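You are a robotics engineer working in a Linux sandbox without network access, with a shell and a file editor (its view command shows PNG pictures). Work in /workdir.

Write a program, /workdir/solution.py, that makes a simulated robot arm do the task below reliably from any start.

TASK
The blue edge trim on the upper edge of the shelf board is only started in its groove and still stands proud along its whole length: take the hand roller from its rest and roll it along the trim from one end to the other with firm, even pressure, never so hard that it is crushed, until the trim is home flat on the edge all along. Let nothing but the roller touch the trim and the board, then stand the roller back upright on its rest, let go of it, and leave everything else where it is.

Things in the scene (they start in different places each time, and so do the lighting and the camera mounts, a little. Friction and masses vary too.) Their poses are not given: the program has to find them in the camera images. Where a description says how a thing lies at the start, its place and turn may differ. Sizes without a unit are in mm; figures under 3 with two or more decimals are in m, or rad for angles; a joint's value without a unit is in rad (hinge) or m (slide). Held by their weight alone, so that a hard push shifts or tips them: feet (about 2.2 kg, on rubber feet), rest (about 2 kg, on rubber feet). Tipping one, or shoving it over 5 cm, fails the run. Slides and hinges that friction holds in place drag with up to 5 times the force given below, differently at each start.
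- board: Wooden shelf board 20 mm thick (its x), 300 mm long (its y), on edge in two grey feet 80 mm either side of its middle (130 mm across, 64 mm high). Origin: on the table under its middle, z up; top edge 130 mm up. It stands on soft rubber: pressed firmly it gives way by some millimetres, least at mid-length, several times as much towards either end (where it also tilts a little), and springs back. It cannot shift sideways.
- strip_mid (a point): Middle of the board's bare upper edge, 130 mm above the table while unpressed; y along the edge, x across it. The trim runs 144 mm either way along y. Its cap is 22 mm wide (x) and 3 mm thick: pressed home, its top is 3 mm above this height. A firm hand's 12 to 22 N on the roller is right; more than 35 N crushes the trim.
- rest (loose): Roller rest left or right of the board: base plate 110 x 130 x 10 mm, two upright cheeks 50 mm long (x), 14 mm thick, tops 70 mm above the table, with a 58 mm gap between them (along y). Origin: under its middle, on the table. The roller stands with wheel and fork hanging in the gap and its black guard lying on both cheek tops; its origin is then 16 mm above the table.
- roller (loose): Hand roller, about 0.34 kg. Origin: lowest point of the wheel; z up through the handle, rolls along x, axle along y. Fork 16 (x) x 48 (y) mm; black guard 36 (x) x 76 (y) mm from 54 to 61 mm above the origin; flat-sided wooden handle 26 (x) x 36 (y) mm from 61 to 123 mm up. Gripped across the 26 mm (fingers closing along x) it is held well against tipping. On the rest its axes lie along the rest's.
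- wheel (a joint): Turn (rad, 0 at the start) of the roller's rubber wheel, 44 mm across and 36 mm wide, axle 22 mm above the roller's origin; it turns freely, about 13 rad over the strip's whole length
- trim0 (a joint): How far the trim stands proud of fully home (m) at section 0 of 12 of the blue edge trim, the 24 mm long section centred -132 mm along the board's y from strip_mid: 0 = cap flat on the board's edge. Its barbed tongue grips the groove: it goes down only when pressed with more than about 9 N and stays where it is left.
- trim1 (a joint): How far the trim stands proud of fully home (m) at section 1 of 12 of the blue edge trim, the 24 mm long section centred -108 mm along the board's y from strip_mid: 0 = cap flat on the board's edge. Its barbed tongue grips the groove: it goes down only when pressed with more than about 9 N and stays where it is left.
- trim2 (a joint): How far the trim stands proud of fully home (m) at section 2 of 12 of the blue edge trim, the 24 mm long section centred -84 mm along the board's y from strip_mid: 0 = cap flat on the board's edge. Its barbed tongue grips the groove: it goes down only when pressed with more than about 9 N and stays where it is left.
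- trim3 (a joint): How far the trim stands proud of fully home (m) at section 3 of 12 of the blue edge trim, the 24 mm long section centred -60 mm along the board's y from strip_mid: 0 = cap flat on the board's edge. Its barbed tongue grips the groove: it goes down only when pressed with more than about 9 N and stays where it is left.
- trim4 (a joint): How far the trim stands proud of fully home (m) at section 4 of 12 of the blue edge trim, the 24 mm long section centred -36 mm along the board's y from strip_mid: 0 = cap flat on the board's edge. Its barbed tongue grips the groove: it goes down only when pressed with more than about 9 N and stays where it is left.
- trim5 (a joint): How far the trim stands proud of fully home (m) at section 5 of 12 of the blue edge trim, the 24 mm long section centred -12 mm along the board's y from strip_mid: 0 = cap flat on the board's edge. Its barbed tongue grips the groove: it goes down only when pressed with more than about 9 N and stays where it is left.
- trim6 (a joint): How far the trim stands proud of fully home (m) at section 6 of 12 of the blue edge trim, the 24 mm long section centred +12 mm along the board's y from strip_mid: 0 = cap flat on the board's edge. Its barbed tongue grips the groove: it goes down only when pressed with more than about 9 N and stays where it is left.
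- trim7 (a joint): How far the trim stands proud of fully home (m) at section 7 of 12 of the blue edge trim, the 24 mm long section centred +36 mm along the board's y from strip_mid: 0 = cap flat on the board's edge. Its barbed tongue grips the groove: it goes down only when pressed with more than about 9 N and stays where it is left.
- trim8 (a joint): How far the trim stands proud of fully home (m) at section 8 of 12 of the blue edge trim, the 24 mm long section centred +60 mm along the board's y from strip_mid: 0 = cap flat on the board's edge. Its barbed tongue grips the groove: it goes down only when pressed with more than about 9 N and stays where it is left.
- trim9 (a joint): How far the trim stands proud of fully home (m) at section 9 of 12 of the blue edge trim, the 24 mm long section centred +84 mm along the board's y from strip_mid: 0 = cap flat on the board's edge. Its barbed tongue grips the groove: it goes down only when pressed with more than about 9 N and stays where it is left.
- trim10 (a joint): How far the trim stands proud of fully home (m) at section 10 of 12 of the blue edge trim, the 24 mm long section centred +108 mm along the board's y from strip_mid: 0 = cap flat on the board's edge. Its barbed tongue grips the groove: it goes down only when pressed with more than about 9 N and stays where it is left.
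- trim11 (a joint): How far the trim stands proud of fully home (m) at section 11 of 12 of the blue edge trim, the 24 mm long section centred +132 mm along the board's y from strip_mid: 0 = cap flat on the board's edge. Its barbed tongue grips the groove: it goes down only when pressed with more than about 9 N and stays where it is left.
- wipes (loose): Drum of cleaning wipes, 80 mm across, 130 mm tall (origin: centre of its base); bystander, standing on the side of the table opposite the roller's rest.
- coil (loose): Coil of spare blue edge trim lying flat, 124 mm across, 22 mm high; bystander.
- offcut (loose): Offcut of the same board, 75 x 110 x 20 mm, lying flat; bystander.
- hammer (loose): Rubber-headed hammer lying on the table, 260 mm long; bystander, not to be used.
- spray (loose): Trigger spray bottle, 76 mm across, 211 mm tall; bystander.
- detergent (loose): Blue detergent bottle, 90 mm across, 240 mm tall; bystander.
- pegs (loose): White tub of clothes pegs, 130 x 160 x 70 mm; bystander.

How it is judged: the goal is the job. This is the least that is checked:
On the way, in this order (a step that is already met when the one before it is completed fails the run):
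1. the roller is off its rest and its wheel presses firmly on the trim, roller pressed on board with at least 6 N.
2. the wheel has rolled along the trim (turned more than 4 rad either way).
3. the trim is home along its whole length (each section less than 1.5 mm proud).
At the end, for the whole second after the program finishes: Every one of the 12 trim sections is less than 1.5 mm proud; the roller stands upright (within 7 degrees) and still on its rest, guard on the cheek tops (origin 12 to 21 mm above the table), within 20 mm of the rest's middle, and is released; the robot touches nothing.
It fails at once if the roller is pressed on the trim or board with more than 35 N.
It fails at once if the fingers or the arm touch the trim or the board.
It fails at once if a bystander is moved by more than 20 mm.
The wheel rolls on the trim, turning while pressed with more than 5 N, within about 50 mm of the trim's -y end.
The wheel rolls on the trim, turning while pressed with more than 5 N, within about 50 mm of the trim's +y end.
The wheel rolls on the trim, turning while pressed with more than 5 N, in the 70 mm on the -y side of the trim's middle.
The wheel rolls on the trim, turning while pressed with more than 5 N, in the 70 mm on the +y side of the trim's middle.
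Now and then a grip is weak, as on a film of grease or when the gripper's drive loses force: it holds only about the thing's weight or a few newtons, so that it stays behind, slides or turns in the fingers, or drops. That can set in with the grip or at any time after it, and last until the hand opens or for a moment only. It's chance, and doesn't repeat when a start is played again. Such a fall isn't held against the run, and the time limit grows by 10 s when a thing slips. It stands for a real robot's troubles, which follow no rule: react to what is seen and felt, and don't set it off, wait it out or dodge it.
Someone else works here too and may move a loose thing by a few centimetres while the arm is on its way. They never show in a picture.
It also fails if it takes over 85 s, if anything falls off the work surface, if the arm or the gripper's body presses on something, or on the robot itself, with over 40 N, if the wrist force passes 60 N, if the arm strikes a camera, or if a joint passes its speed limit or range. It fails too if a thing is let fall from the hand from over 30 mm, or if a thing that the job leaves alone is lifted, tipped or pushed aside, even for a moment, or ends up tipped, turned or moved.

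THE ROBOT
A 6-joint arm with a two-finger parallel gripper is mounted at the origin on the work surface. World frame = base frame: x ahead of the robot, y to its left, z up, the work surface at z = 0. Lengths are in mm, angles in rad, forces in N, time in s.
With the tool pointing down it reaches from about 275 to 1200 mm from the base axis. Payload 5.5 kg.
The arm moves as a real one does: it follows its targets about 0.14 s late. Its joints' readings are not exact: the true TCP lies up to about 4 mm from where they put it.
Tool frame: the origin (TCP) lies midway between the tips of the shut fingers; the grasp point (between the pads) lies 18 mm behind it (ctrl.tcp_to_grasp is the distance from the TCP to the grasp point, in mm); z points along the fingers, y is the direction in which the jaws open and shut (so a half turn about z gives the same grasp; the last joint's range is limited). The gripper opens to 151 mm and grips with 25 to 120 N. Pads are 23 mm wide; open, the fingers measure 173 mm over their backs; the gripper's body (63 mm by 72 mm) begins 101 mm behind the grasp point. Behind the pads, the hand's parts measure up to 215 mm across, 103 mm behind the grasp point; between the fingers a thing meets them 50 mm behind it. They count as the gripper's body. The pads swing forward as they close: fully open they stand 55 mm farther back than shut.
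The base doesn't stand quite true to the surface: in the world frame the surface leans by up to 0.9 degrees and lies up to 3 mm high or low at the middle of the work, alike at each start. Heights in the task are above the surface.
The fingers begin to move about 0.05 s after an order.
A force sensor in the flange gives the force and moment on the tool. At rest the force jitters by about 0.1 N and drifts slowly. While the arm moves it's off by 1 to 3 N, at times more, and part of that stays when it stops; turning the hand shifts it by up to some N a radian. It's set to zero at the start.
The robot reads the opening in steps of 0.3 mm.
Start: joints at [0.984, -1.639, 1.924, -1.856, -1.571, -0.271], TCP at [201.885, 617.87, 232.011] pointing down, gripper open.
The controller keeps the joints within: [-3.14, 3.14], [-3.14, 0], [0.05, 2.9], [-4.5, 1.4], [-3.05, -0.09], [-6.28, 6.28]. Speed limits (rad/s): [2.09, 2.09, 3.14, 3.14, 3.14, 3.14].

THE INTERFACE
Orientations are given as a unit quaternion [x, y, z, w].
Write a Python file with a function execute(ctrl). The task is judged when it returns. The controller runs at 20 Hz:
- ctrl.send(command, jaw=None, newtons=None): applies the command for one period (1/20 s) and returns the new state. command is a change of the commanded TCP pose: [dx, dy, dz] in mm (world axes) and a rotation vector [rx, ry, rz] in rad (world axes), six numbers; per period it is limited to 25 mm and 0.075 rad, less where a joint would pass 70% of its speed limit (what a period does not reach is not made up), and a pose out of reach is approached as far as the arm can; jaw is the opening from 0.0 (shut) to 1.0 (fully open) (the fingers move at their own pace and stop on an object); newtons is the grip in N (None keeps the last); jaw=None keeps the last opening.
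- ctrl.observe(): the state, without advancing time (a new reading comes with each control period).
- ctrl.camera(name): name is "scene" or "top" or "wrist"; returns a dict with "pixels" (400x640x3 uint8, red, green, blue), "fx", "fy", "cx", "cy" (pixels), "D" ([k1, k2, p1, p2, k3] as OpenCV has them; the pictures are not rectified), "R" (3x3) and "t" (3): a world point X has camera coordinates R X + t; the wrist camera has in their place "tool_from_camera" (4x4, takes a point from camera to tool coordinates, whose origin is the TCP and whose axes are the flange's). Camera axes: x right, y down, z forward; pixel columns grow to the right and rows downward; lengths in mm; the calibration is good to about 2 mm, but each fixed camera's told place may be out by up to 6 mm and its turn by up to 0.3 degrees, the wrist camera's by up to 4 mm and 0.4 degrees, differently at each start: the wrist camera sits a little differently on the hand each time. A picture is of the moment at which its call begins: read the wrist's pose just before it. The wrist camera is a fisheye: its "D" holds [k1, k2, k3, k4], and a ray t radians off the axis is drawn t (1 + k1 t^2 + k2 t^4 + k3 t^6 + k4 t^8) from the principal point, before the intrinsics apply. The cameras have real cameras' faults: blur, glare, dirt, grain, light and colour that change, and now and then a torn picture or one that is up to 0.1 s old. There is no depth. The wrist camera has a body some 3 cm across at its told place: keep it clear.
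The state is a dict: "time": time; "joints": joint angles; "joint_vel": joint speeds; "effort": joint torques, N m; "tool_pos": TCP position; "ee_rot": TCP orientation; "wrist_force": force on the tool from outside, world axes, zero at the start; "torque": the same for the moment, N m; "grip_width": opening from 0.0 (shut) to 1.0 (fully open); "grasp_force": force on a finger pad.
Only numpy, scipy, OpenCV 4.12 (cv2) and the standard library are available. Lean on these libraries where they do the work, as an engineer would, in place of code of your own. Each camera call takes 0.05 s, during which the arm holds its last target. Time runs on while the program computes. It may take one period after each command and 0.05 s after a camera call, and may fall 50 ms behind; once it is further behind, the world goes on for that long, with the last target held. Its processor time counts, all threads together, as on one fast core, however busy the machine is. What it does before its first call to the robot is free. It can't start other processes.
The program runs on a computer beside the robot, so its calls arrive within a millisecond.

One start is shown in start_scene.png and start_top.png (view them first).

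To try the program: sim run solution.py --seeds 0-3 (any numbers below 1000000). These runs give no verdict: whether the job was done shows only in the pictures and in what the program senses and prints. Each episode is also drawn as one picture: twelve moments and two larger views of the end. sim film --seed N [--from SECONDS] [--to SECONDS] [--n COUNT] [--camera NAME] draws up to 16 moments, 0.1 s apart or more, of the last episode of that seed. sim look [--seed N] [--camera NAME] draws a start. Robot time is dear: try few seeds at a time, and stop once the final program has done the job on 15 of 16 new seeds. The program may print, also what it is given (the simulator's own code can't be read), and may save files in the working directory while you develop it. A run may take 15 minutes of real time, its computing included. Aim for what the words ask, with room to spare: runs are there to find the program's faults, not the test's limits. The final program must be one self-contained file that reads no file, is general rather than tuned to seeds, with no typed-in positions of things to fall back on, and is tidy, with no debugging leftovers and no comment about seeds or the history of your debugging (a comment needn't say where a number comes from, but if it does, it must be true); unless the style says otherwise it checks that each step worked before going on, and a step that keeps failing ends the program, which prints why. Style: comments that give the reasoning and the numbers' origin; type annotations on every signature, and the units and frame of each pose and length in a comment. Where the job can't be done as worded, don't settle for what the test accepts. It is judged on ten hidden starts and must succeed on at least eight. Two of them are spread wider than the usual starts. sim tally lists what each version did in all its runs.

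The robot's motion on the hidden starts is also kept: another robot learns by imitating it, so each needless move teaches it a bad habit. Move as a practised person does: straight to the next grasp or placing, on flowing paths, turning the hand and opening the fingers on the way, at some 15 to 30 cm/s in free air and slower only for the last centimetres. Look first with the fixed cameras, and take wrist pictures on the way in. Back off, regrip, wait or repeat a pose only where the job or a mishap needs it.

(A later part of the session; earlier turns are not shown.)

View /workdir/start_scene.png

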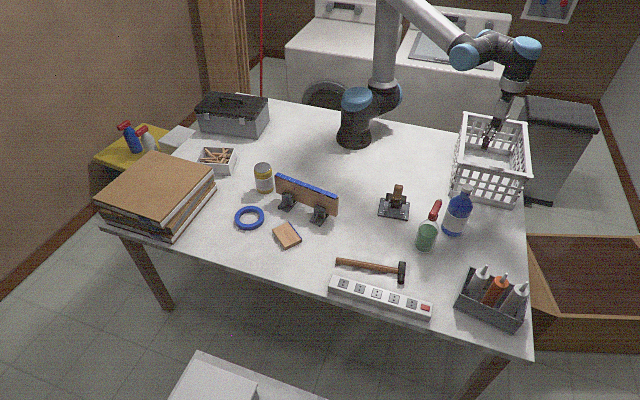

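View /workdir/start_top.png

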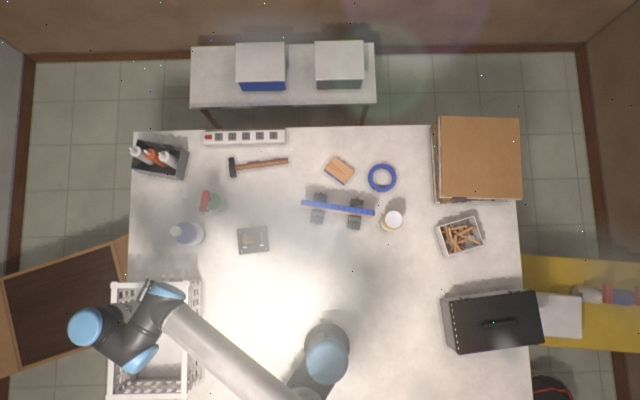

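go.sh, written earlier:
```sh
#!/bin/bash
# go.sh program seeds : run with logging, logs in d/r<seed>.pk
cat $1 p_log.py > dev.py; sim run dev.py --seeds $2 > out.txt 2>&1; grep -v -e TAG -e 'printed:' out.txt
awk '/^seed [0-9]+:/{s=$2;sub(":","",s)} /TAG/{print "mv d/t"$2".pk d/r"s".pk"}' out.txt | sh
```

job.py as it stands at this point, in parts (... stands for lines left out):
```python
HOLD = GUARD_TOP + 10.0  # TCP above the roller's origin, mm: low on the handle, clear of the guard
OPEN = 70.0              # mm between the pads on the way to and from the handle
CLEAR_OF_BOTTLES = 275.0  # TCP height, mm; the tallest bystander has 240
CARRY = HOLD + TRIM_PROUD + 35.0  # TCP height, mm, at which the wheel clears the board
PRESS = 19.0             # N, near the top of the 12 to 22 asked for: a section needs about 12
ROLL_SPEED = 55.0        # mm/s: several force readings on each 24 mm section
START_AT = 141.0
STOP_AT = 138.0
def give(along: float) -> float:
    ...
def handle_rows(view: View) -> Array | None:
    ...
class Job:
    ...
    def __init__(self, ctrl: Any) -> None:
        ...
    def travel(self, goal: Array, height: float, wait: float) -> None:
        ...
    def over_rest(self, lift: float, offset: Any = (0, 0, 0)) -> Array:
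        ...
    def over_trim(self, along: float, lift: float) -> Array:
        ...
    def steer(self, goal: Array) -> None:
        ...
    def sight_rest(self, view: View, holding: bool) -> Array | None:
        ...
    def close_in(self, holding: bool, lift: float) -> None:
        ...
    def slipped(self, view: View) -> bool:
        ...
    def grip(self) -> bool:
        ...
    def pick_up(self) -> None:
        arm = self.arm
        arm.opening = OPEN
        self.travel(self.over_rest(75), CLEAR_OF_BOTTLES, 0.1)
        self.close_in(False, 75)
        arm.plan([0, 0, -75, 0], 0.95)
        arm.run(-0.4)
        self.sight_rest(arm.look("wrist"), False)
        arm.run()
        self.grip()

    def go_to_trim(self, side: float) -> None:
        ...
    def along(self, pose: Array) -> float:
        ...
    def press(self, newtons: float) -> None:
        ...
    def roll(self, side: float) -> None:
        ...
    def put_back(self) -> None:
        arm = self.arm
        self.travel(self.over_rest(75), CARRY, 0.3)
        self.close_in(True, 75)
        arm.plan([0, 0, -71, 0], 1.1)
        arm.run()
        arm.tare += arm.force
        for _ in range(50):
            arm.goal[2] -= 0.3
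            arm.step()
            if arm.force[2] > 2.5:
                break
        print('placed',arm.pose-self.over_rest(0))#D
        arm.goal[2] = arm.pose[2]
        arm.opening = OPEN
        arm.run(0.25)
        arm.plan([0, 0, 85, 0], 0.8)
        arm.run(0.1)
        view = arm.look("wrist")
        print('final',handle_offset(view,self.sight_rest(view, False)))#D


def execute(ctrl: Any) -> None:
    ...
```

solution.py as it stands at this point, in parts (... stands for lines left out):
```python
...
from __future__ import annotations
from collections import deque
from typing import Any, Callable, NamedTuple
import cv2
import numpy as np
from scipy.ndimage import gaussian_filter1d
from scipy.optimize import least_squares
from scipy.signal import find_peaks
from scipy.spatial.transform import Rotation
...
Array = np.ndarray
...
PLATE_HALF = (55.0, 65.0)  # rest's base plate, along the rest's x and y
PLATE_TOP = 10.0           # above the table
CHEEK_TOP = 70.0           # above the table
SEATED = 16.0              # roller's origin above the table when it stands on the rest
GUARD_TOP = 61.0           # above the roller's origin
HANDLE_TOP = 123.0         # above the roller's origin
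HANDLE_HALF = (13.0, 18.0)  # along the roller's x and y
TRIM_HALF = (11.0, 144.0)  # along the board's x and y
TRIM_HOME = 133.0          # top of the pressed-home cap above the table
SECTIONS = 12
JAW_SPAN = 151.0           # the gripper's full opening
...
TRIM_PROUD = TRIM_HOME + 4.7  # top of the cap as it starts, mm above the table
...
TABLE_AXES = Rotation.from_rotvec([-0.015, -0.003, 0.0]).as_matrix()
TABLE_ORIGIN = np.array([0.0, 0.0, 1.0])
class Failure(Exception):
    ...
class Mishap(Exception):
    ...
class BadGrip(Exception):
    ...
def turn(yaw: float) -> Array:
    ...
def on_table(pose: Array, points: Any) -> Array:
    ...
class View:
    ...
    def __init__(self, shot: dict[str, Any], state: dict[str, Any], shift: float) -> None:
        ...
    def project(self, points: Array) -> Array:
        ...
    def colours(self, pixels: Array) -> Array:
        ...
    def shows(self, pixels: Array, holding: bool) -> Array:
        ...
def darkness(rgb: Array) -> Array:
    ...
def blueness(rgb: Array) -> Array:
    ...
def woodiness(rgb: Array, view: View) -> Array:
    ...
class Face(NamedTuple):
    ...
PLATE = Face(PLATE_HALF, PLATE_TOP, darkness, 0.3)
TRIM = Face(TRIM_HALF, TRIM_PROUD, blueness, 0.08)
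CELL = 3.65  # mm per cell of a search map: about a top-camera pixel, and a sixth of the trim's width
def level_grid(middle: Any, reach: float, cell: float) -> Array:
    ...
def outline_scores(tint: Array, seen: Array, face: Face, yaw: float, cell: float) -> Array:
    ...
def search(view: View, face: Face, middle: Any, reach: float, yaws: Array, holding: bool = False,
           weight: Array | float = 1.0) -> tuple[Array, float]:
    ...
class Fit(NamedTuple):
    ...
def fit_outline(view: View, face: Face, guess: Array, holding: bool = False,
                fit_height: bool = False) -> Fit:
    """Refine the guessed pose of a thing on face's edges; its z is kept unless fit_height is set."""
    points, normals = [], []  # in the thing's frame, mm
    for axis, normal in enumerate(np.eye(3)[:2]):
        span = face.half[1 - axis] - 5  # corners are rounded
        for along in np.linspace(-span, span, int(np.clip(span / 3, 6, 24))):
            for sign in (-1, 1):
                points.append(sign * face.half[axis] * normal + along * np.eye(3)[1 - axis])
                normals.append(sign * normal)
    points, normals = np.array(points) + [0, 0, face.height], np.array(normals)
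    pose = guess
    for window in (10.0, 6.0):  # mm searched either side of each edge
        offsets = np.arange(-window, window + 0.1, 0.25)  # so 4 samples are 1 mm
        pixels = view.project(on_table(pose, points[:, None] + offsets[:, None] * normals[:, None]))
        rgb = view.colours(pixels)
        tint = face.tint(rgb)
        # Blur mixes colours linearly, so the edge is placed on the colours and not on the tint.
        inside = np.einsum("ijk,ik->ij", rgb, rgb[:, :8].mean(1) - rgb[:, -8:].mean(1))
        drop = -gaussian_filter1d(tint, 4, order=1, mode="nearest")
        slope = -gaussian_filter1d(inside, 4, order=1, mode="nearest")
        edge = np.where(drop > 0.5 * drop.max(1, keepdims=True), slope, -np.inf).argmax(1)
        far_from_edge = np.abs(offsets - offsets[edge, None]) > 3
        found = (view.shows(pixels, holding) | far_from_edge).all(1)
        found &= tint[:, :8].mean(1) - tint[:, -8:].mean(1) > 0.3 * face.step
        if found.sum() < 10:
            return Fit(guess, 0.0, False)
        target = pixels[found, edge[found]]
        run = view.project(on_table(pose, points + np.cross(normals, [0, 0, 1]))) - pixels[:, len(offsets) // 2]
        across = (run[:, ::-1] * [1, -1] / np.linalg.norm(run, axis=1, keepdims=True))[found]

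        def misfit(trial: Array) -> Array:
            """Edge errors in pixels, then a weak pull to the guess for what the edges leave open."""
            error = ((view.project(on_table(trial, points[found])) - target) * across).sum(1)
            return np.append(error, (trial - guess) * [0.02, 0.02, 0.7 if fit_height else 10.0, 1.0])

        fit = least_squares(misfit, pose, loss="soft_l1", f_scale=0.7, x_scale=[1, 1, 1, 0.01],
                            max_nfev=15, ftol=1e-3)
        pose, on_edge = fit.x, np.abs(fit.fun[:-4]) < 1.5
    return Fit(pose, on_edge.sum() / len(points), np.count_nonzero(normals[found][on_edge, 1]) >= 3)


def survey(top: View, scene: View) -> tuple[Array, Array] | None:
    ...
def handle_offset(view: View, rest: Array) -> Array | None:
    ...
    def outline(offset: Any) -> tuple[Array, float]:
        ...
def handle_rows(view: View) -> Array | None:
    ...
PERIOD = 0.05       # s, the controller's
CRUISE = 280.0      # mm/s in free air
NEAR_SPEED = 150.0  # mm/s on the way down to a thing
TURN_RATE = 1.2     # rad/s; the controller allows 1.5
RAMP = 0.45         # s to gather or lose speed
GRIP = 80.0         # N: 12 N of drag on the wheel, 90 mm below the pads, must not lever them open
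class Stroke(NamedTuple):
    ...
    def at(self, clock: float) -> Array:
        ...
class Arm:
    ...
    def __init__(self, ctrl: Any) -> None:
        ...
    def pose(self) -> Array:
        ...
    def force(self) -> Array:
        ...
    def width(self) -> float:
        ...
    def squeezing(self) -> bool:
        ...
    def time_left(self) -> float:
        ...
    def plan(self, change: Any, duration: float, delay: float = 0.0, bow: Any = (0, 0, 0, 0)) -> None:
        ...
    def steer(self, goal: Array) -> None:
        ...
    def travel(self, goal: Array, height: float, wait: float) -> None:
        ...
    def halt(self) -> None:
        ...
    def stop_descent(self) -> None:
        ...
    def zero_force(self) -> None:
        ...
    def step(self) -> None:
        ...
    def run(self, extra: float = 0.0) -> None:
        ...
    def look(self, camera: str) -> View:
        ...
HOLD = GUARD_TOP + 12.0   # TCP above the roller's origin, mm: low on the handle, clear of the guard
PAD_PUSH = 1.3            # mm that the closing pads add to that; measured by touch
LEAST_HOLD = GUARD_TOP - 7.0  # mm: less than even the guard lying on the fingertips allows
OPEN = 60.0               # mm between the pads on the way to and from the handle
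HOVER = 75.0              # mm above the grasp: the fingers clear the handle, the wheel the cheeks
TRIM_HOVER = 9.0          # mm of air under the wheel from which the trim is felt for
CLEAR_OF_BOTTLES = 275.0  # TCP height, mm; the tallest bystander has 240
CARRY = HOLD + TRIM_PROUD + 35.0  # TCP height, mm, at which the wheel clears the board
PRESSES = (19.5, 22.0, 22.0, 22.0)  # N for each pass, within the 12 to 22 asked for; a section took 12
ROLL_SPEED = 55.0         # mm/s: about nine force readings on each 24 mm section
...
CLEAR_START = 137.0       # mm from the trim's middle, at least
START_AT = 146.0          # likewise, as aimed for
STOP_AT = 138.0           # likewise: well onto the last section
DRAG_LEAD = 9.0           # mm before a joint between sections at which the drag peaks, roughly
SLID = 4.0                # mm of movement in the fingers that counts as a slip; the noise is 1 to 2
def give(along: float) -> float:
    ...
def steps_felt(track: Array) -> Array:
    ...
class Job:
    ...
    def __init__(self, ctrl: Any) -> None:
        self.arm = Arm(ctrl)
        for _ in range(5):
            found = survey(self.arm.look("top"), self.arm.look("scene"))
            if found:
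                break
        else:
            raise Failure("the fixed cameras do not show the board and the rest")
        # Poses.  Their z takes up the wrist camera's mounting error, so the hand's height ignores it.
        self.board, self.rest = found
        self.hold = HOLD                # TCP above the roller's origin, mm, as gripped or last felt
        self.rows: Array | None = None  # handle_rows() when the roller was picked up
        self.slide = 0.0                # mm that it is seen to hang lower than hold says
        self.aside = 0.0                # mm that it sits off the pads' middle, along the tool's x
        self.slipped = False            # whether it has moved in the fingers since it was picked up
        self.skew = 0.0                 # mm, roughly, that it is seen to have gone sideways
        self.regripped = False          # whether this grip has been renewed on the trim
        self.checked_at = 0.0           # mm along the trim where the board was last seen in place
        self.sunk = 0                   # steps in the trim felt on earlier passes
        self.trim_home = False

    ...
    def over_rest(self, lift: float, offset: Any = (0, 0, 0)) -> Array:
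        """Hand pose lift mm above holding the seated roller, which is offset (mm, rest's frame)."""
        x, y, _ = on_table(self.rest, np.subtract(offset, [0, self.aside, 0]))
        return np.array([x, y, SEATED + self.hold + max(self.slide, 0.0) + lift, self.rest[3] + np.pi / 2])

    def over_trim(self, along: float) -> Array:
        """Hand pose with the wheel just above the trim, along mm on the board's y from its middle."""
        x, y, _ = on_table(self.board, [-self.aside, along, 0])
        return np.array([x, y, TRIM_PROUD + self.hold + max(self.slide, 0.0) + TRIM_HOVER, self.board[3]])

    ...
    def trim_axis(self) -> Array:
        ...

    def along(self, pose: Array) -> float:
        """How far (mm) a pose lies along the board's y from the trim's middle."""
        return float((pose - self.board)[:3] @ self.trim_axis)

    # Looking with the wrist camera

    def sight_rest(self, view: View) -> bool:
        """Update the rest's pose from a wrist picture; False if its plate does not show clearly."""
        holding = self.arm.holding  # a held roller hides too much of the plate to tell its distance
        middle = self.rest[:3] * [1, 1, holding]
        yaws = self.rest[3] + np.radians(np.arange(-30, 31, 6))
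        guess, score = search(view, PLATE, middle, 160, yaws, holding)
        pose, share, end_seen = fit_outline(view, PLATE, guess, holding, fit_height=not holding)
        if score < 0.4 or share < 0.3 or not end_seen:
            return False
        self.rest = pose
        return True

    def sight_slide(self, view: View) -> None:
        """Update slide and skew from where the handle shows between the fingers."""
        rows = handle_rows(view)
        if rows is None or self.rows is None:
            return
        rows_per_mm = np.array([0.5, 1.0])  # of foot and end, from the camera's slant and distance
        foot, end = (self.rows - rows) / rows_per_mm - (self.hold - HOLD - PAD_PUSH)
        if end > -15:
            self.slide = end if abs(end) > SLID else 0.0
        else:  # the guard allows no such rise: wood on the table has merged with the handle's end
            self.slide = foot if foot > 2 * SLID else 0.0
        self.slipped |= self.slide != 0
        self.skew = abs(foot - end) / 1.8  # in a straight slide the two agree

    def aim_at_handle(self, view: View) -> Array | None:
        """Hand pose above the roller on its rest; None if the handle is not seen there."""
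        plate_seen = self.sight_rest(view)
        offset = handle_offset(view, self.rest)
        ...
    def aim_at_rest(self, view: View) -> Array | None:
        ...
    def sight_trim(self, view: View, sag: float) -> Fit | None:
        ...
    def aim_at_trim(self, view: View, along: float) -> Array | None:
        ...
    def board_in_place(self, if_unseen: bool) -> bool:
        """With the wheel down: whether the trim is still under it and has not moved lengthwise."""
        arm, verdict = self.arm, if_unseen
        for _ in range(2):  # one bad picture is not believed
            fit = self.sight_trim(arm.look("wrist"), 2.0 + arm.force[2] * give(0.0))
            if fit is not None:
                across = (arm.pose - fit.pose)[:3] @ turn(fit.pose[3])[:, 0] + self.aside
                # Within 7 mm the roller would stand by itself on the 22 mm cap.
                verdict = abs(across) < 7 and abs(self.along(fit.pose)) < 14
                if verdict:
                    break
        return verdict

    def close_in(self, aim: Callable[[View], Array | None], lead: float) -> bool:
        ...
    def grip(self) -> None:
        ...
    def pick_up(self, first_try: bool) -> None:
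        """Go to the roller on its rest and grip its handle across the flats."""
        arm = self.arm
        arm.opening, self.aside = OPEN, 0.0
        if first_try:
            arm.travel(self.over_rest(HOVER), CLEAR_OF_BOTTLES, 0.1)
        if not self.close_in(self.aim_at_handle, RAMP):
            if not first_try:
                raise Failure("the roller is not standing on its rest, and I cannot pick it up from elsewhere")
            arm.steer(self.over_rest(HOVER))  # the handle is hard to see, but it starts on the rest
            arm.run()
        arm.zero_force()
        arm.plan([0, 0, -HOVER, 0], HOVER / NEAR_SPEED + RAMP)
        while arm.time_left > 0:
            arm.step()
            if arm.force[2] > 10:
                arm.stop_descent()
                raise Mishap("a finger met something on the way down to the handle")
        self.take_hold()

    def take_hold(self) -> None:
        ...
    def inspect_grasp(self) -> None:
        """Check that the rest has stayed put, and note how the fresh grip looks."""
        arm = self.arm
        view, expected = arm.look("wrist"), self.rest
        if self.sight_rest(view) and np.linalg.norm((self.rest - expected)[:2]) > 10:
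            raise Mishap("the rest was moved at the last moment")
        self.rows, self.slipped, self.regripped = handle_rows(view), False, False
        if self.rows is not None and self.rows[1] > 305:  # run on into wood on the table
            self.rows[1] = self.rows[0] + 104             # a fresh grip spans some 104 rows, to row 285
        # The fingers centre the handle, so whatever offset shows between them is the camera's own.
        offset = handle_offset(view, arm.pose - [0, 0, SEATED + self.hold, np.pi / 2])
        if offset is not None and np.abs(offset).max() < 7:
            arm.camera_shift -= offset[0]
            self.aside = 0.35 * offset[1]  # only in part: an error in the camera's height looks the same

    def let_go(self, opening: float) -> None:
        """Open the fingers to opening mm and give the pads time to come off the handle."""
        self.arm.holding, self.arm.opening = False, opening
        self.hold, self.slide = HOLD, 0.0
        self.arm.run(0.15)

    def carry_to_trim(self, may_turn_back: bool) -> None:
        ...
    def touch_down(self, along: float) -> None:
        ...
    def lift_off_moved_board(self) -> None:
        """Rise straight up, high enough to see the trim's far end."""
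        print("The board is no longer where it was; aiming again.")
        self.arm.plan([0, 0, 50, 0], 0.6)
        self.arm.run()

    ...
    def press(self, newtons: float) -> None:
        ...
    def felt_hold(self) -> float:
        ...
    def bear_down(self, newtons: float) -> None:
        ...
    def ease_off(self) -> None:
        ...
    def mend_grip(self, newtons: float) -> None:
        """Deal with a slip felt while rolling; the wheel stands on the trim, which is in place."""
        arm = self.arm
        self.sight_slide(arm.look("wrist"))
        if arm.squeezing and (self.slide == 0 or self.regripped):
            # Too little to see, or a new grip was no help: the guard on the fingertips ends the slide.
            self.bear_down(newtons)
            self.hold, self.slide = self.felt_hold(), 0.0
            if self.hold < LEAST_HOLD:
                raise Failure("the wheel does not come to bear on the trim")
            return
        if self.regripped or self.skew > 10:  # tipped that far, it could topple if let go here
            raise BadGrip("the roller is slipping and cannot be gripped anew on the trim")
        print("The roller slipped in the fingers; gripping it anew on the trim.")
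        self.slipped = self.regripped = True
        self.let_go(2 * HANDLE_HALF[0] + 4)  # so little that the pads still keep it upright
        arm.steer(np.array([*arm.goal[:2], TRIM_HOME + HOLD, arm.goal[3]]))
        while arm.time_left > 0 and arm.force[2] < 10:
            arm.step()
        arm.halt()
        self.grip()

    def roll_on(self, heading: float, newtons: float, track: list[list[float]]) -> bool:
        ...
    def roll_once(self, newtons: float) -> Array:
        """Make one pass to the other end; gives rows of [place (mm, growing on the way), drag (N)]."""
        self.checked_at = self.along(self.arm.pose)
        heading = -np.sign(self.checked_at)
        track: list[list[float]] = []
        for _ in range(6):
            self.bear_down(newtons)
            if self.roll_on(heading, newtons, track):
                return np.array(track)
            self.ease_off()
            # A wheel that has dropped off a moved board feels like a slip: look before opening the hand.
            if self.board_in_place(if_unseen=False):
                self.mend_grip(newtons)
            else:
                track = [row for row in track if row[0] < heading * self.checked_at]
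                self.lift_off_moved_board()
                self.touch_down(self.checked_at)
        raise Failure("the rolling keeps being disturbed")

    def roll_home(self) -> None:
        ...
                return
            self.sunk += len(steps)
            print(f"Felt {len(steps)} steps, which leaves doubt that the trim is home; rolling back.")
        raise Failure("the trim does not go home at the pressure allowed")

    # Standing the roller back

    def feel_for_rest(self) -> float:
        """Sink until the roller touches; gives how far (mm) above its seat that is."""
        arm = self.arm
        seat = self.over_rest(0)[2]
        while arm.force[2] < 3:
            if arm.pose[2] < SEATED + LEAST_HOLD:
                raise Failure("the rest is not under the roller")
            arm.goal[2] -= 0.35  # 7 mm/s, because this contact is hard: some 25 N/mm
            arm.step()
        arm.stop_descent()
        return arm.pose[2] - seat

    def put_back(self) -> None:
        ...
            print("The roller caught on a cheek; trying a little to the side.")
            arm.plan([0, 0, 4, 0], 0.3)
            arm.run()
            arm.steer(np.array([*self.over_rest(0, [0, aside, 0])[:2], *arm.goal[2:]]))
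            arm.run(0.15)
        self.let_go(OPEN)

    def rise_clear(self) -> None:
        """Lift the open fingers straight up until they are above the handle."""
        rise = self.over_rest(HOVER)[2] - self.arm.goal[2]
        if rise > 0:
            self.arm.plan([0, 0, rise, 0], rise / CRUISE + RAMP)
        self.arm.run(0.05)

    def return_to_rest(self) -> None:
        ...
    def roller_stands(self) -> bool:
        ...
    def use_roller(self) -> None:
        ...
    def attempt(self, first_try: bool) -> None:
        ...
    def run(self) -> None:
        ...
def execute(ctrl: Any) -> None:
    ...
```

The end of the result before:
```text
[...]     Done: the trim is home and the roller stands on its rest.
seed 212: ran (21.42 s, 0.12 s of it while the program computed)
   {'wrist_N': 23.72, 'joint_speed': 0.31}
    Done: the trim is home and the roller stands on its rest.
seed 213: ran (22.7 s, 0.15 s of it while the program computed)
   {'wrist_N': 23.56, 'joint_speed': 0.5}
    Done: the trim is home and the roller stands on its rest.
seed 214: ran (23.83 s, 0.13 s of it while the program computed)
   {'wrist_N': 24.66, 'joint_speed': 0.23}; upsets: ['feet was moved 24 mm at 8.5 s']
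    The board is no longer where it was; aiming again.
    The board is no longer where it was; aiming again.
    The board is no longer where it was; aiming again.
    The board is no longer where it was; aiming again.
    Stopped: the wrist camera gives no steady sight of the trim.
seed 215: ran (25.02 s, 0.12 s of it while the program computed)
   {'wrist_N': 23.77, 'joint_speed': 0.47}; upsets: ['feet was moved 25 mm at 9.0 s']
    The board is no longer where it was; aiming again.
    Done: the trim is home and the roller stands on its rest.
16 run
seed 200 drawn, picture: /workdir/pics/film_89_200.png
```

```bash
cd /workdir; sim film --seed 208 --from 14.2 --to 17.2 --n 16 --camera wrist;sim film --seed 214 --from 7.5 --to 19.5 --n 16 --camera wrist; ./go.sh work.py 208 | tail -32;  ./go.sh work.py 214 | grep -v -e '  rest' -e '  handle'; ls pics/part*
```

View /workdir/pics/part_2_208.png

View /workdir/pics/part_3_214.png

View /workdir/pics/film_89_208.png

```text
picture: /workdir/pics/part_2_208.png
picture: /workdir/pics/part_3_214.png
     rest 1.51 [351.96 434.04 273.83   1.83] [380.11 411.89  -0.38   0.36] 0.85 0.72 0.0
        handle [-4.78 -0.89  0.  ]
     rest 1.71 [370.87 411.46 261.55   1.91] [379.13 411.65   2.39   0.35] 0.99 0.81 0.0
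        handle [-3.5  -2.88  0.  ]
     rest 1.91 [375.81 408.67 234.92   1.93] [379.13 411.21   1.07   0.36] 0.98 0.85 0.0
        handle [-3.19 -1.81  0.  ]
    grip 3.3583 [377.02 407.89  89.45   1.92] 78.89294868698926 23.932698938992047 [-4.84 -1.7  10.45]
     rest 3.36 [377.02 407.89  89.45   1.92] [377.31 414.98   1.07   0.34] 0.62 0.53 0.0
    shift [1.54 2.54 0.  ]
     trim 5.56 [480.4  285.38 245.36   0.37] [514.37 106.     0.55   0.04] 0.84 0.55 True 0.0
     trim 5.76 [493.77 269.55 244.8    0.17] [513.58 104.61   0.55   0.04] 0.81 0.67 True 0.0
     trim 5.96 [504.85 255.59 240.28   0.06] [512.73 104.72   0.56   0.03] 0.8 0.77 True 0.0
     trim 6.16 [507.03 250.98 231.95   0.04] [512.64 104.99   0.56   0.03] 0.79 0.77 True 0.0
     trim 6.96 [506.98 250.47 210.43   0.04] [511.98 100.4   -2.15   0.03] 0.72 0.67 False 0.0
      place -0.3 -0.0
     trim 9.01 [509.35 215.78 201.18   0.04] [511.3  102.18  -5.05   0.02] 0.71 0.65 True 0.0
      place 1.1 -2.8
     trim 10.06 [511.04 157.35 203.54   0.04] [511.5  111.55  -4.61   0.02] 0.7 0.65 True 0.0
      place 1.2 6.6
     trim 11.11 [512.84  99.42 203.85   0.04] [511.46 107.8   -4.85   0.02] 0.77 0.58 False 0.0
      place 2.1 0.0
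     trim 12.16 [514.29  42.22 201.69   0.04] [511.69 105.71  -4.77   0.03] 0.78 0.68 True 0.0
      place 1.5 0.7
     trim 13.66 [516.58 -33.19 196.59   0.04] [511.54 112.88  -5.14   0.04] 0.77 0.7 False 0.0
      place -0.0 -0.0
    pass 13.6583 11 centre -7.613903788518726 hold 72.33627425730106 [-142.89 -115.89  -91.89  -65.89  -39.89  -16.89   10.11   33.11   58.11   82.11  107.11]
     rest 15.71 [404.61 326.84 245.44   1.55] [378.04 411.54   1.09   0.36] 0.86 0.51 0.0
     rest 15.91 [390.73 371.99 244.57   1.74] [377.21 413.14   1.1    0.36] 0.72 0.5 0.0
     rest 16.11 [380.52 404.75 232.56   1.9 ] [376.81 413.44   1.11   0.35] 0.75 0.51 0.0
     rest 16.31 [377.97 411.68 206.16   1.93] [376.36 414.22   1.11   0.35] 0.75 0.62 0.0
seed 208 drawn, picture: /workdir/pics/film_90_208.png
1 run
seed 214: ran (21.45 s, 0.1 s of it while the program computed)
  peaks (forces smoothed over 0.04 s; joint_speed as a share of its limit): {'wrist_N': 14.52, 'joint_speed': 0.23}; upsets: ['feet was moved 24 mm at 8.0 s']
    survey [602.86 -73.23   0.     0.24] [550.91 280.29  -0.    -0.38]
    grip 4.1 [559.59 281.37  89.39   1.18] 79.16412855371811 23.932698938992047 [-5.12  0.1   8.5 ]
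    shift [0.99 2.1  0.  ]
     trim 5.5 [564.54 147.12 245.42   0.59] [605.6  110.77  -0.03   0.23] 0.32 0.15 True 0.0
     trim 5.7 [566.15 102.33 244.93   0.39] [603.79 -80.04  -0.03   0.23] 0.6 0.47 False 0.0
     trim 5.9 [567.25  73.02 240.41   0.26] [ 614.77 -100.92   -0.03    0.25] 0.56 0.58 False 0.0
     trim 6.1 [568.27  68.82 232.11   0.23] [608.54 -76.48  -0.03   0.24] 0.56 0.55 False 0.0
     trim 6.9 [571.64  69.42 210.38   0.25] [ 614.46 -102.24   -2.61    0.24] 0.56 0.58 False 0.0
      place 0.4 0.0
     trim 8.6 [571.38  70.31 187.49   0.25] [622.37 -95.24  -2.58   0.24] 0.54 0.57 False 0.0
      place -9.0 0.0
     trim 8.6 [571.38  70.31 187.49   0.25] [622.56 -96.    -2.58   0.24] 0.53 0.53 False 0.0
      place -8.9 -0.0
    The board is no longer where it was; aiming again.
     trim 9.3 [571.95  69.37 230.35   0.25] [ 623.14 -102.47   -0.02    0.24] 0.57 0.57 False 0.0
     trim 9.5 [571.91  69.45 234.51   0.25] [ 627.61 -115.41   -0.02    0.24] 0.56 0.53 False 0.0
     trim 9.7 [575.77  70.42 227.52   0.24] [616.71 -70.38  -0.02   0.24] 0.58 0.6 False 0.0
     trim 9.9 [579.34  71.47 221.03   0.24] [616.55 -70.17  -0.02   0.24] 0.58 0.6 False 0.0
    The board is no longer where it was; aiming again.
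     trim 11.55 [580.35  71.52 247.13   0.24] [ 623.55 -100.01   -0.01    0.24] 0.59 0.6 False 0.0
     trim 11.75 [580.16  71.55 251.26   0.24] [ 624.37 -103.33   -0.01    0.24] 0.59 0.6 False 0.0
    The board is no longer where it was; aiming again.
     trim 13.55 [580.46  71.55 246.13   0.24] [ 627.85 -117.57   -0.01    0.24] 0.6 0.58 False 0.0
     trim 13.75 [580.26  71.57 250.26   0.24] [623.47 -99.65  -0.01   0.24] 0.59 0.6 False 0.0
    The board is no longer where it was; aiming again.
    touch 19.25 -0.8284728332075559 [-5.33 -2.32 11.13]
    Stopped: the wrist camera gives no steady sight of the trim.
seed 214 drawn, picture: /workdir/pics/film_91_214.png
1 run
pics/part_0_102.png
pics/part_1_105.png
pics/part_2_208.png
pics/part_3_214.png
```

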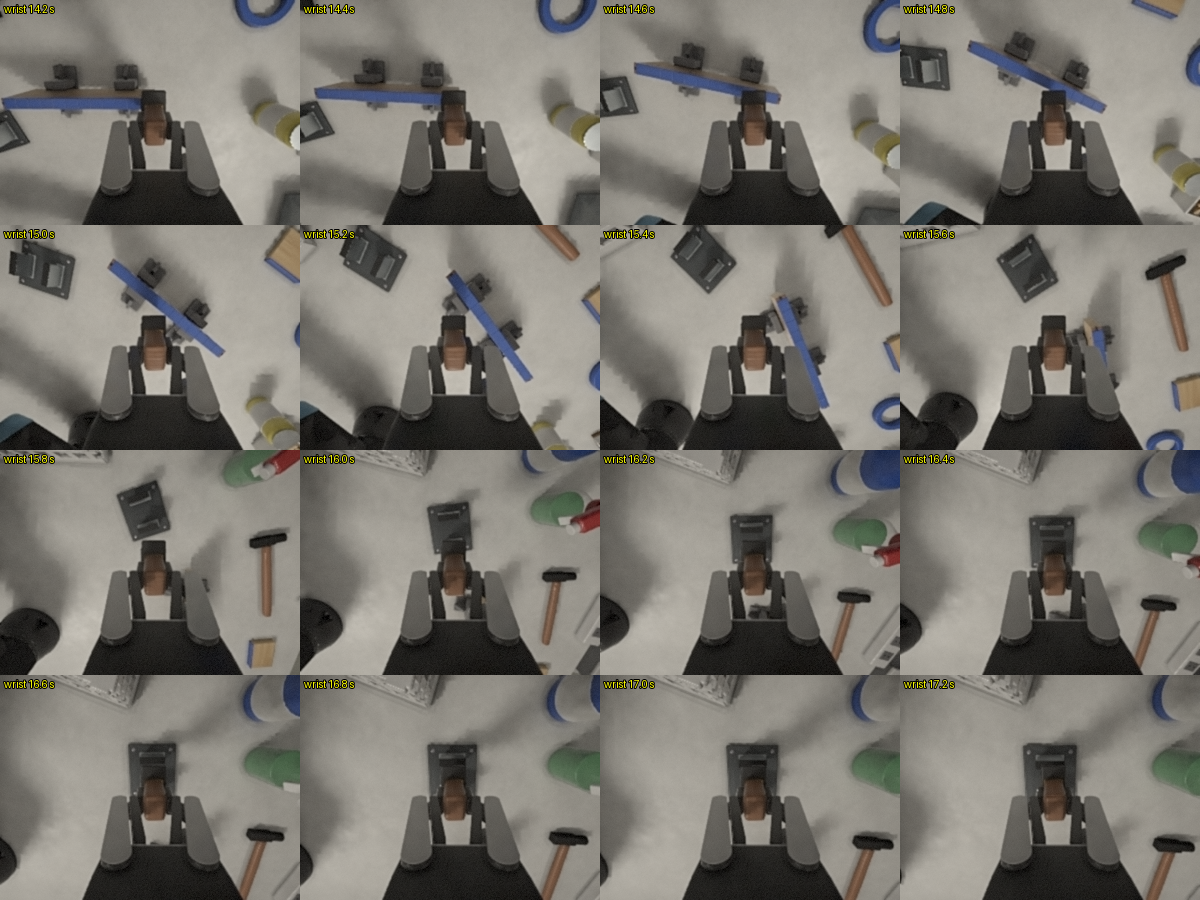

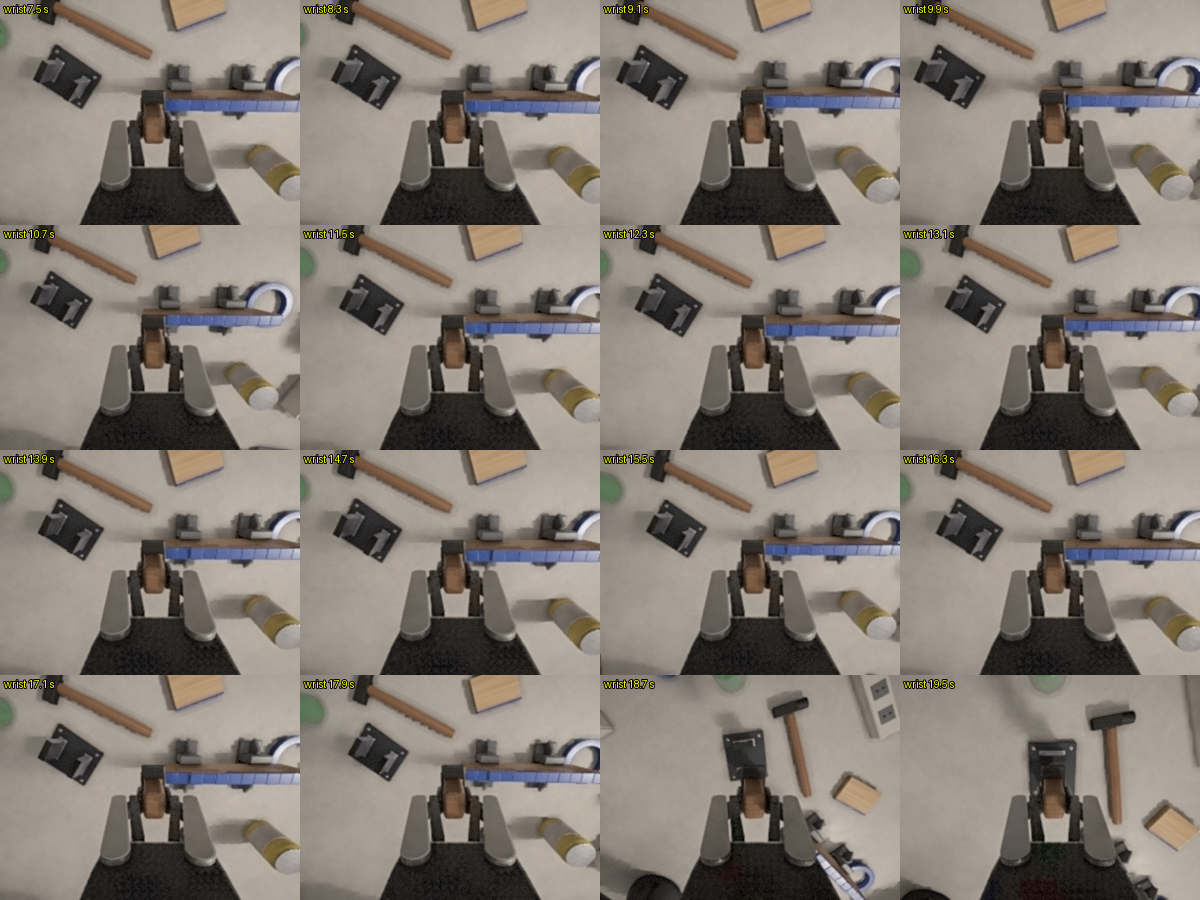

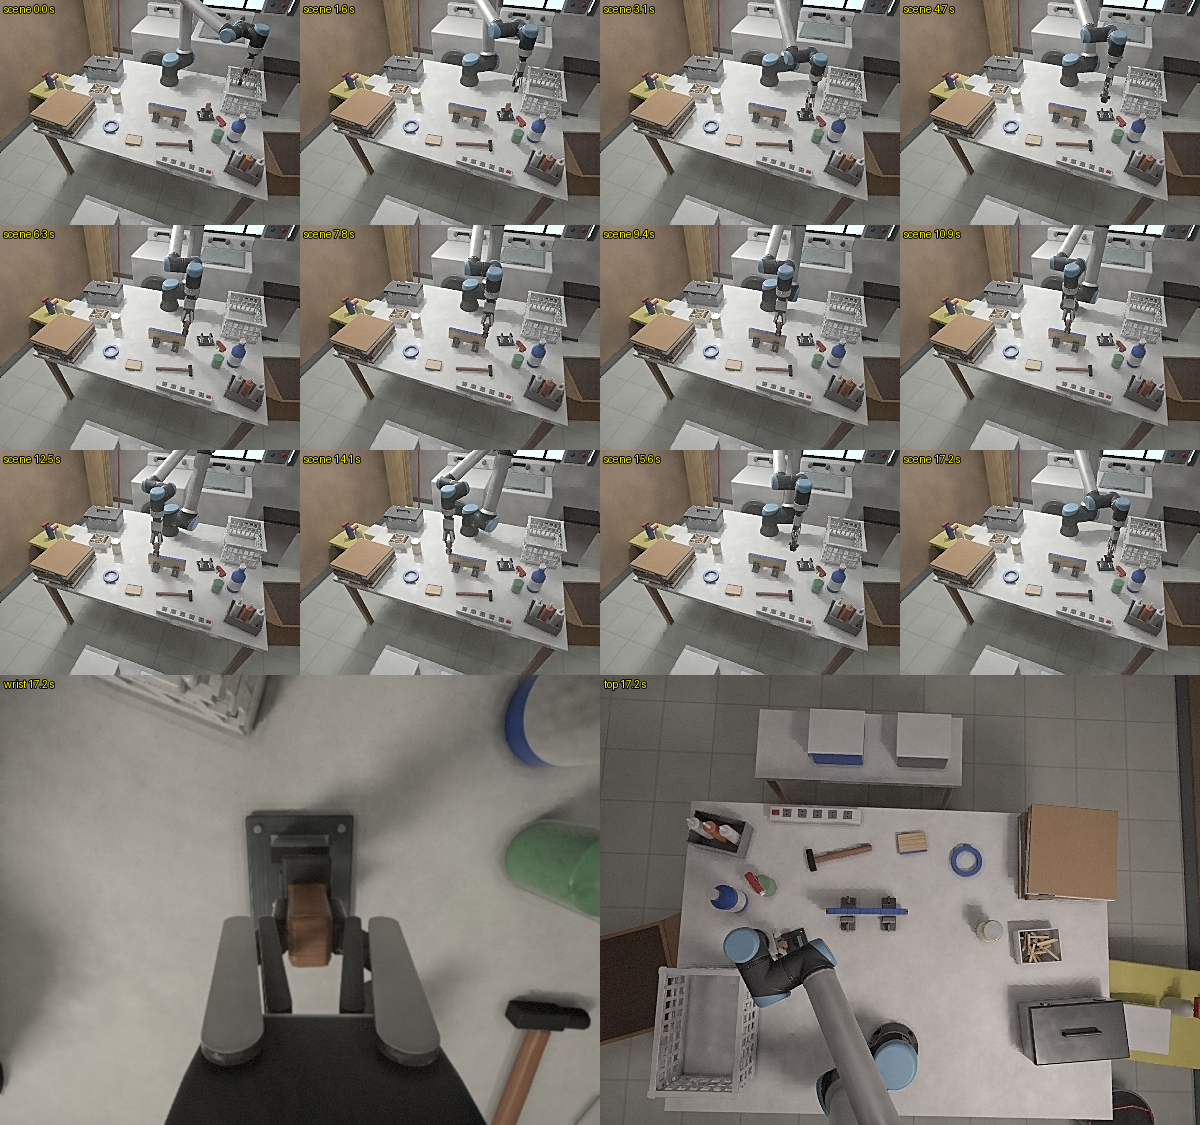

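```bash
cd /workdir; python3 - <<'E'
v=open('work.py').read()
def rep(x,y):
    global v
    assert v.count(x)==1,x
    v=v.replace(x,y)
def span(a,b,y): rep(v[v.index(a):v.index(b,v.index(a))],y)
span("        self.aside = 0.0  ","        self.skew = 0.0 ",'''        self.as_lifted = True           # whether neither the grip nor the rest has changed since the lift
''')
rep("np.subtract(offset, [0, self.aside, 0])","offset")
rep("[-self.aside, along, 0]","[0, along, 0]")
rep(" + self.aside\n","\n")
rep("arm.opening, self.aside = OPEN, 0.0","arm.opening = OPEN")
rep("        self.slipped |= self.slide != 0\n","")
rep("        self.slipped = self.regripped = True\n","        self.regripped = True\n")
rep('''            self.ease_off()
''','''            self.ease_off()
            self.as_lifted = False
''')
span("    def sight_rest","    def sight_slide",'''    def sight_rest(self, view: View) -> bool:
        """Update the rest's pose from a wrist picture; False if its plate does not show clearly.

        A held roller hides much of the plate.  Such a sighting can be 5 mm out and cannot tell the
        distance, so it is taken only if it shows that the rest has been moved.
        """
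        holding = self.arm.holding
        yaws = self.rest[3] + np.radians(np.arange(-30, 31, 6))
        guess, score = search(view, PLATE, self.rest[:3] * [1, 1, holding], 160, yaws, holding)
        pose, share, end_seen = fit_outline(view, PLATE, guess, holding, fit_height=not holding)
        print(' rest',round(self.arm.state['time'],2),self.arm.pose,pose,round(score,2),round(share,2),round(self.slide,1))#D
        if score < 0.4 or share < 0.3 or not end_seen:
            return False
        change = pose - self.rest_at_lift
        if holding: print('  change',change)#D
        unmoved = holding and np.hypot(*change[:2]) < 9 and abs(change[3]) < 0.1
        self.rest = self.rest_at_lift.copy() if unmoved else pose
        return True

    @property
    def rest_moved(self) -> bool:
        """Whether the rest was last seen elsewhere than when the roller was gripped."""
        return not np.array_equal(self.rest, self.rest_at_lift)

''')
rep("        self.board, self.rest = found\n","        self.board, self.rest = found\n        self.rest_at_lift = self.rest.copy()\n")
rep("# whether neither the grip nor the rest has changed since the lift","# whether nothing has upset the grip while rolling")
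span('''        view, expected = arm.look''',"    def let_go",'''        # The fork is known to fit where the hand is now; the gap's middle is known only by sight.
        # Half way between the two leaves it the most play on the way back in.
        across_gap = turn(self.rest[3])[:, 1]
        self.rest[:3] += 0.5 * ((arm.goal - self.rest)[:3] @ across_gap) * across_gap
        self.rest_at_lift = self.rest.copy()
        view = arm.look("wrist")
        if self.sight_rest(view) and self.rest_moved:
            raise Mishap("the rest was moved at the last moment")
        self.rows, self.as_lifted, self.regripped = handle_rows(view), True, False
        if self.rows is not None and self.rows[1] > 305:  # run on into wood on the table
            self.rows[1] = self.rows[0] + 104             # a fresh grip spans some 104 rows, to row 285
        # The fingers centre the handle, so whatever offset shows between them is the camera's own.
        offset = handle_offset(view, arm.pose - [0, 0, SEATED + self.hold, np.pi / 2])
        print('shift',offset)#D
        if offset is not None and abs(offset[0]) < 7:
            arm.camera_shift -= offset[0]
            self.rest[:3] = self.rest_at_lift[:3] = on_table(self.rest, [-offset[0], 0, 0])

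''')
rep('''        """Rise straight up, high enough to see the trim's far end."""
        print("The board is no longer where it was; aiming again.")
        self.arm.plan([0, 0, 50, 0], 0.6)
        self.arm.run()
''','''        """Rise until an end of the trim shows, without which a lengthwise move cannot be measured."""
        print("The board is no longer where it was; aiming again.")
        arm = self.arm
        inward = -np.sign(self.along(arm.pose)) * self.trim_axis
        for move in ([0, 0, 50], 80 * inward):  # mm; the second brings the near end out from behind the roller
            arm.plan([*move, 0], 0.65)
            arm.run(0.1)
            fit = self.sight_trim(arm.look("wrist"), 0.0)
            if fit is not None and fit.end_seen:
                self.board = fit.pose
                return
''')
span("    def feel_for_rest","    def rise_clear",'''    def sink_to(self, lift: float) -> None:
        """Go briskly down to lift mm above the seat; stop short on a touch or if the grip falters."""
        arm = self.arm
        fall = arm.goal[2] - self.over_rest(lift)[2]
        arm.plan([0, 0, -fall, 0], abs(fall) / 110 + RAMP)
        while arm.time_left > 0.15:
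            was_squeezing = arm.squeezing
            arm.step()
            if arm.force[2] > 6 or (was_squeezing and not arm.squeezing):
                arm.stop_descent()
                arm.run(0.2)

    def feel_down_to(self, height: float) -> bool:
        """Creep down until the roller touches (True) or the TCP is at that height (mm)."""
        arm = self.arm
        while arm.force[2] < 3:
            if arm.pose[2] < height:
                return False
            arm.goal[2] -= 0.35  # 7 mm/s, because this contact is hard: some 25 N/mm
            arm.step()
        arm.stop_descent()
        print('touch',arm.state['time'],arm.pose[2] - self.over_rest(0)[2],arm.force)#D
        return True

    def feel_into_gap(self) -> None:
        """Ease the wheel and the fork in between the cheeks, trying to either side if they catch."""
        arm = self.arm
        self.sink_to(CHEEK_TOP - SEATED + 5)
        for aside in (6, -6, 12, -12, 0):  # mm along the rest's y; the fork has 5 mm of play a side
            if not self.feel_down_to(self.over_rest(39)[2]):  # the fork met a cheek 45 mm up in a trial
                return
            print("The roller caught on a cheek; trying a little to the side.")
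            arm.plan([0, 0, 4, 0], 0.3)
            arm.run()
            arm.steer(np.array([*self.over_rest(0, [0, aside, 0])[:2], *arm.goal[2:]]))
            arm.run(0.15)
        raise Failure("the roller does not go in between the cheeks")

    def put_back(self) -> None:
        """Lower the roller between the cheeks until its guard lies on them, and let go."""
        arm = self.arm
        self.return_to_rest()
        seen = self.close_in(self.aim_at_rest, 0.3)
        arm.zero_force()
        # The way out is a safe way back in only while the rest and the grip are as they were.
        same_grip = self.as_lifted and self.slide == 0 and abs(self.hold - HOLD - PAD_PUSH) < SLID
        if not seen or self.rest_moved or not same_grip:
            self.feel_into_gap()
        self.sink_to(9.0 if self.slide else 5.0)
        if not self.feel_down_to(SEATED + LEAST_HOLD):
            raise Failure("the rest is not under the roller")
        if arm.pose[2] > self.over_rest(20)[2]:
            raise Failure("the roller does not go down onto its seat")
        self.let_go(OPEN)

''')
rep('''        pose, on_edge = fit.x, np.abs(fit.fun[:-4]) < 1.5
    return Fit(pose, on_edge.sum() / len(points), np.count_nonzero(normals[found][on_edge, 1]) >= 3)''','''        pose, errors = fit.x, np.abs(fit.fun[:-4])
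    # Ends get more slack (pixels): a small error in height changes a long face's apparent length.
    return Fit(pose, (errors < 1.5).sum() / len(points), np.count_nonzero(normals[found][errors < 5, 1]) >= 3)''')
open('work.py','w').write(v)
E
grep -n 'aside\|slipped' work.py | head -20
F() { grep -v -e '  handle' -e drawn -e '^     rest' -e '^     trim' -e survey -e '^    grip' | awk '/ place /{printf "(%s %s)",$2,$3;next}{print}'; }
for s in 208 214 23; do ./go.sh work.py $s | F; cp out.txt out$s.txt; done;  (cat work.py inj.py; echo MODE=1) > w2.py; ./go.sh w2.py 4 | F; grep '  trim' out214.txt
```

```text
124:        aside = np.abs(u - 326)
126:            return inside & ((v < 135) | ((aside > 46) & (v < 215)) | (aside > 170))
127:        return inside & ((v < 190) | ((aside < 58) & (v < 300)) | (aside > 200))
817:        print("The roller slipped in the fingers; gripping it anew on the trim.")
917:        for aside in (6, -6, 12, -12, 0):  # mm along the rest's y; the fork has 5 mm of play a side
923:            arm.steer(np.array([*self.over_rest(0, [0, aside, 0])[:2], *arm.goal[2:]]))
seed 208: ran (20.32 s, 0.12 s of it while the program computed)
  peaks (forces smoothed over 0.04 s; joint_speed as a share of its limit): {'wrist_N': 23.78, 'joint_speed': 0.38}
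      change [-2.08  4.55 -0.01 -0.01]
    shift [1.63 1.05 0.  ]
(-0.2 0.0)(1.3 -2.8)(1.2 8.7)(2.0 2.6)(1.6 0.5)(0.1 -0.0)    pass 13.725 11 centre -6.439102329952446 hold 72.42923479004409 [-142.17 -116.17  -91.17  -65.17  -40.17  -15.17   11.83   34.83   59.83   84.83  108.83]
      change [-0.61  3.5   0.01  0.  ]
      change [-0.37  2.83  0.01  0.01]
      change [-0.97  3.23  0.01 -0.  ]
      change [-0.66  1.55  0.   -0.  ]
    touch 18.075 1.1117160432931144 [-1.93 -2.27  7.78]
    final [-0.1   1.31  0.  ]
    Done: the trim is home and the roller stands on its rest.
1 run
seed 214: ran (29.27 s, 0.12 s of it while the program computed)
  peaks (forces smoothed over 0.04 s; joint_speed as a share of its limit): {'wrist_N': 25.14, 'joint_speed': 0.23}; upsets: ['feet was moved 24 mm at 8.6 s']
      change [-0.25  0.76 -0.01 -0.  ]
    shift [0.96 0.3  0.  ]
(0.1 -0.0)(-9.3 0.0)(-9.3 0.0)    The board is no longer where it was; aiming again.
(0.9 -0.0)(1.5 0.0)(1.7 0.4)(2.0 -2.1)(1.8 -3.6)(0.4 1.0)    pass 19.025 11 centre 1.051645033906234 hold 74.74003552776799 [-134.77 -109.77  -82.77  -58.77  -31.77   -6.77   18.23   43.23   68.23   92.23  115.23]
      change [-0.75  2.89 -0.01  0.01]
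      change [-0.56  3.44  0.01  0.01]
      change [-0.62  0.06  0.    0.  ]
      change [-0.29 -0.41  0.    0.01]
    touch 27.025 -1.208092644556956 [-4.29 -1.93  9.75]
    final [-0.12  0.28  0.  ]
    Done: the trim is home and the roller stands on its rest.
1 run
seed 23: ran (21.22 s, 0.12 s of it while the program computed)
  peaks (forces smoothed over 0.04 s; joint_speed as a share of its limit): {'wrist_N': 23.2, 'joint_speed': 0.32}; upsets: ['feet was moved 27 mm at 6.3 s']
      change [ 0.71  4.18 -0.03 -0.  ]
    shift [ 0.74 -1.15  0.  ]
(0.3 -0.0)(2.1 -3.8)(1.2 4.1)(1.5 0.9)(1.3 -1.5)(0.3 -0.0)    pass 14.6167 11 centre -3.5005588335313558 hold 72.82715310084936 [-138.41 -111.41  -87.41  -61.41  -37.41  -12.41   11.59   37.59   62.59   86.59  112.59]
      change [-2.24  1.86  0.01 -0.  ]
      change [-1.9   2.37  0.01  0.  ]
      change [-1.02  2.64  0.01 -0.02]
      change [-0.36  1.22  0.02  0.01]
    touch 18.9667 0.7501527495434743 [-2.79 -1.07  7.06]
    final [-0.41  0.52  0.  ]
    Done: the trim is home and the roller stands on its rest.
1 run
seed 4: ran (27.92 s, 0.12 s of it while the program computed)
  peaks (forces smoothed over 0.04 s; joint_speed as a share of its limit): {'wrist_N': 22.55, 'joint_speed': 0.3}
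      change [-0.04 -0.02  0.   -0.  ]
    shift [-0.44  2.63  0.  ]
    Bad grip: the roller slid on lifting; standing it on its rest for a new one.
      change [-0.42 -0.66  0.   -0.  ]
      change [-0.18 -0.58  0.   -0.  ]
    touch 10.1167 0.9895302782950779 [-3.92 -1.52  9.2 ]
      change [ 0.    0.02  0.   -0.  ]
    shift [0.07 2.56 0.  ]
(-0.0 0.0)(1.6 -3.9)(2.1 2.4)(3.2 -0.3)(3.4 -1.8)(3.0 6.0)    pass 21.2167 11 centre -3.0202003039936827 hold 72.82030244484179 [-136.2 -112.2  -86.2  -62.2  -37.2  -11.2   12.8   37.8   62.8   87.8  111.8]
      change [-0.74  0.84  0.03  0.01]
      change [-0.2   1.14  0.01 -0.01]
      change [-0.45 -0.64 -0.   -0.  ]
      change [-0.35 -0.84 -0.   -0.  ]
    touch 25.6667 0.7639115912053569 [-2.3  -1.81  7.63]
    final [-0.11  2.33  0.  ]
    Done: the trim is home and the roller stands on its rest.
1 run
     trim 6.08 [565.04 148.76 245.45   0.6 ] [604.96 109.32   0.07   0.24] 0.33 0.15 False 0.0
     trim 6.28 [566.75 103.9  244.98   0.4 ] [612.09 -72.92   0.07   0.27] 0.55 0.45 False 0.0
     trim 6.47 [568.06  73.61 240.63   0.26] [ 614.9  -100.63    0.07    0.25] 0.55 0.58 False 0.0
     trim 6.67 [570.88  69.42 232.39   0.26] [608.76 -76.36   0.07   0.24] 0.56 0.57 False 0.0
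     trim 7.53 [572.12  69.47 210.38   0.24] [607.14 -72.84  -2.55   0.24] 0.56 0.58 False 0.0
     trim 9.22 [571.85  70.37 187.49   0.25] [622.59 -96.19  -2.5    0.24] 0.56 0.52 False 0.0
     trim 9.22 [571.85  70.37 187.49   0.25] [622.62 -96.2   -2.5    0.24] 0.56 0.55 False 0.0
     trim 10.07 [572.31  69.45 234.26   0.24] [ 623.79 -102.68    0.07    0.24] 0.57 0.6 False 0.0
     trim 10.88 [591.17  -6.78 234.86   0.24] [621.64 -91.83   0.07   0.24] 0.59 0.62 True 0.0
     trim 10.88 [591.17  -6.78 234.86   0.24] [621.88 -92.81   0.07   0.24] 0.61 0.58 True 0.0
     trim 11.12 [591.46  -7.75 234.83   0.24] [621.73 -92.14   0.08   0.24] 0.6 0.6 True 0.0
     trim 11.32 [590.94   2.24 232.42   0.24] [621.41 -90.54   0.08   0.24] 0.59 0.63 True 0.0
     trim 11.53 [588.96  29.6  225.63   0.24] [ 628.32 -117.94    0.08    0.24] 0.53 0.55 False 0.0
     trim 11.72 [587.    48.52 221.2    0.24] [623.31 -98.2    0.08   0.24] 0.54 0.58 False 0.0
     trim 12.78 [586.82  51.47 204.46   0.24] [ 628.31 -120.81   -2.68    0.24] 0.57 0.58 False 0.0
     trim 14.38 [596.28  16.98 200.24   0.24] [619.59 -88.06  -6.22   0.23] 0.62 0.6 False 0.0
     trim 15.43 [610.07 -38.82 203.14   0.24] [620.59 -90.37  -5.96   0.23] 0.67 0.7 True 0.0
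     trim 16.48 [624.01 -95.57 203.99   0.24] [621.28 -92.73  -5.2    0.23] 0.75 0.7 True 0.0
     trim 17.52 [ 637.84 -151.78  202.6     0.24] [621.82 -94.13  -5.28   0.24] 0.79 0.67 True 0.0
     trim 19.02 [ 655.98 -224.82  198.21    0.24] [620.71 -89.64  -5.97   0.25] 0.77 0.78 True 0.0
```

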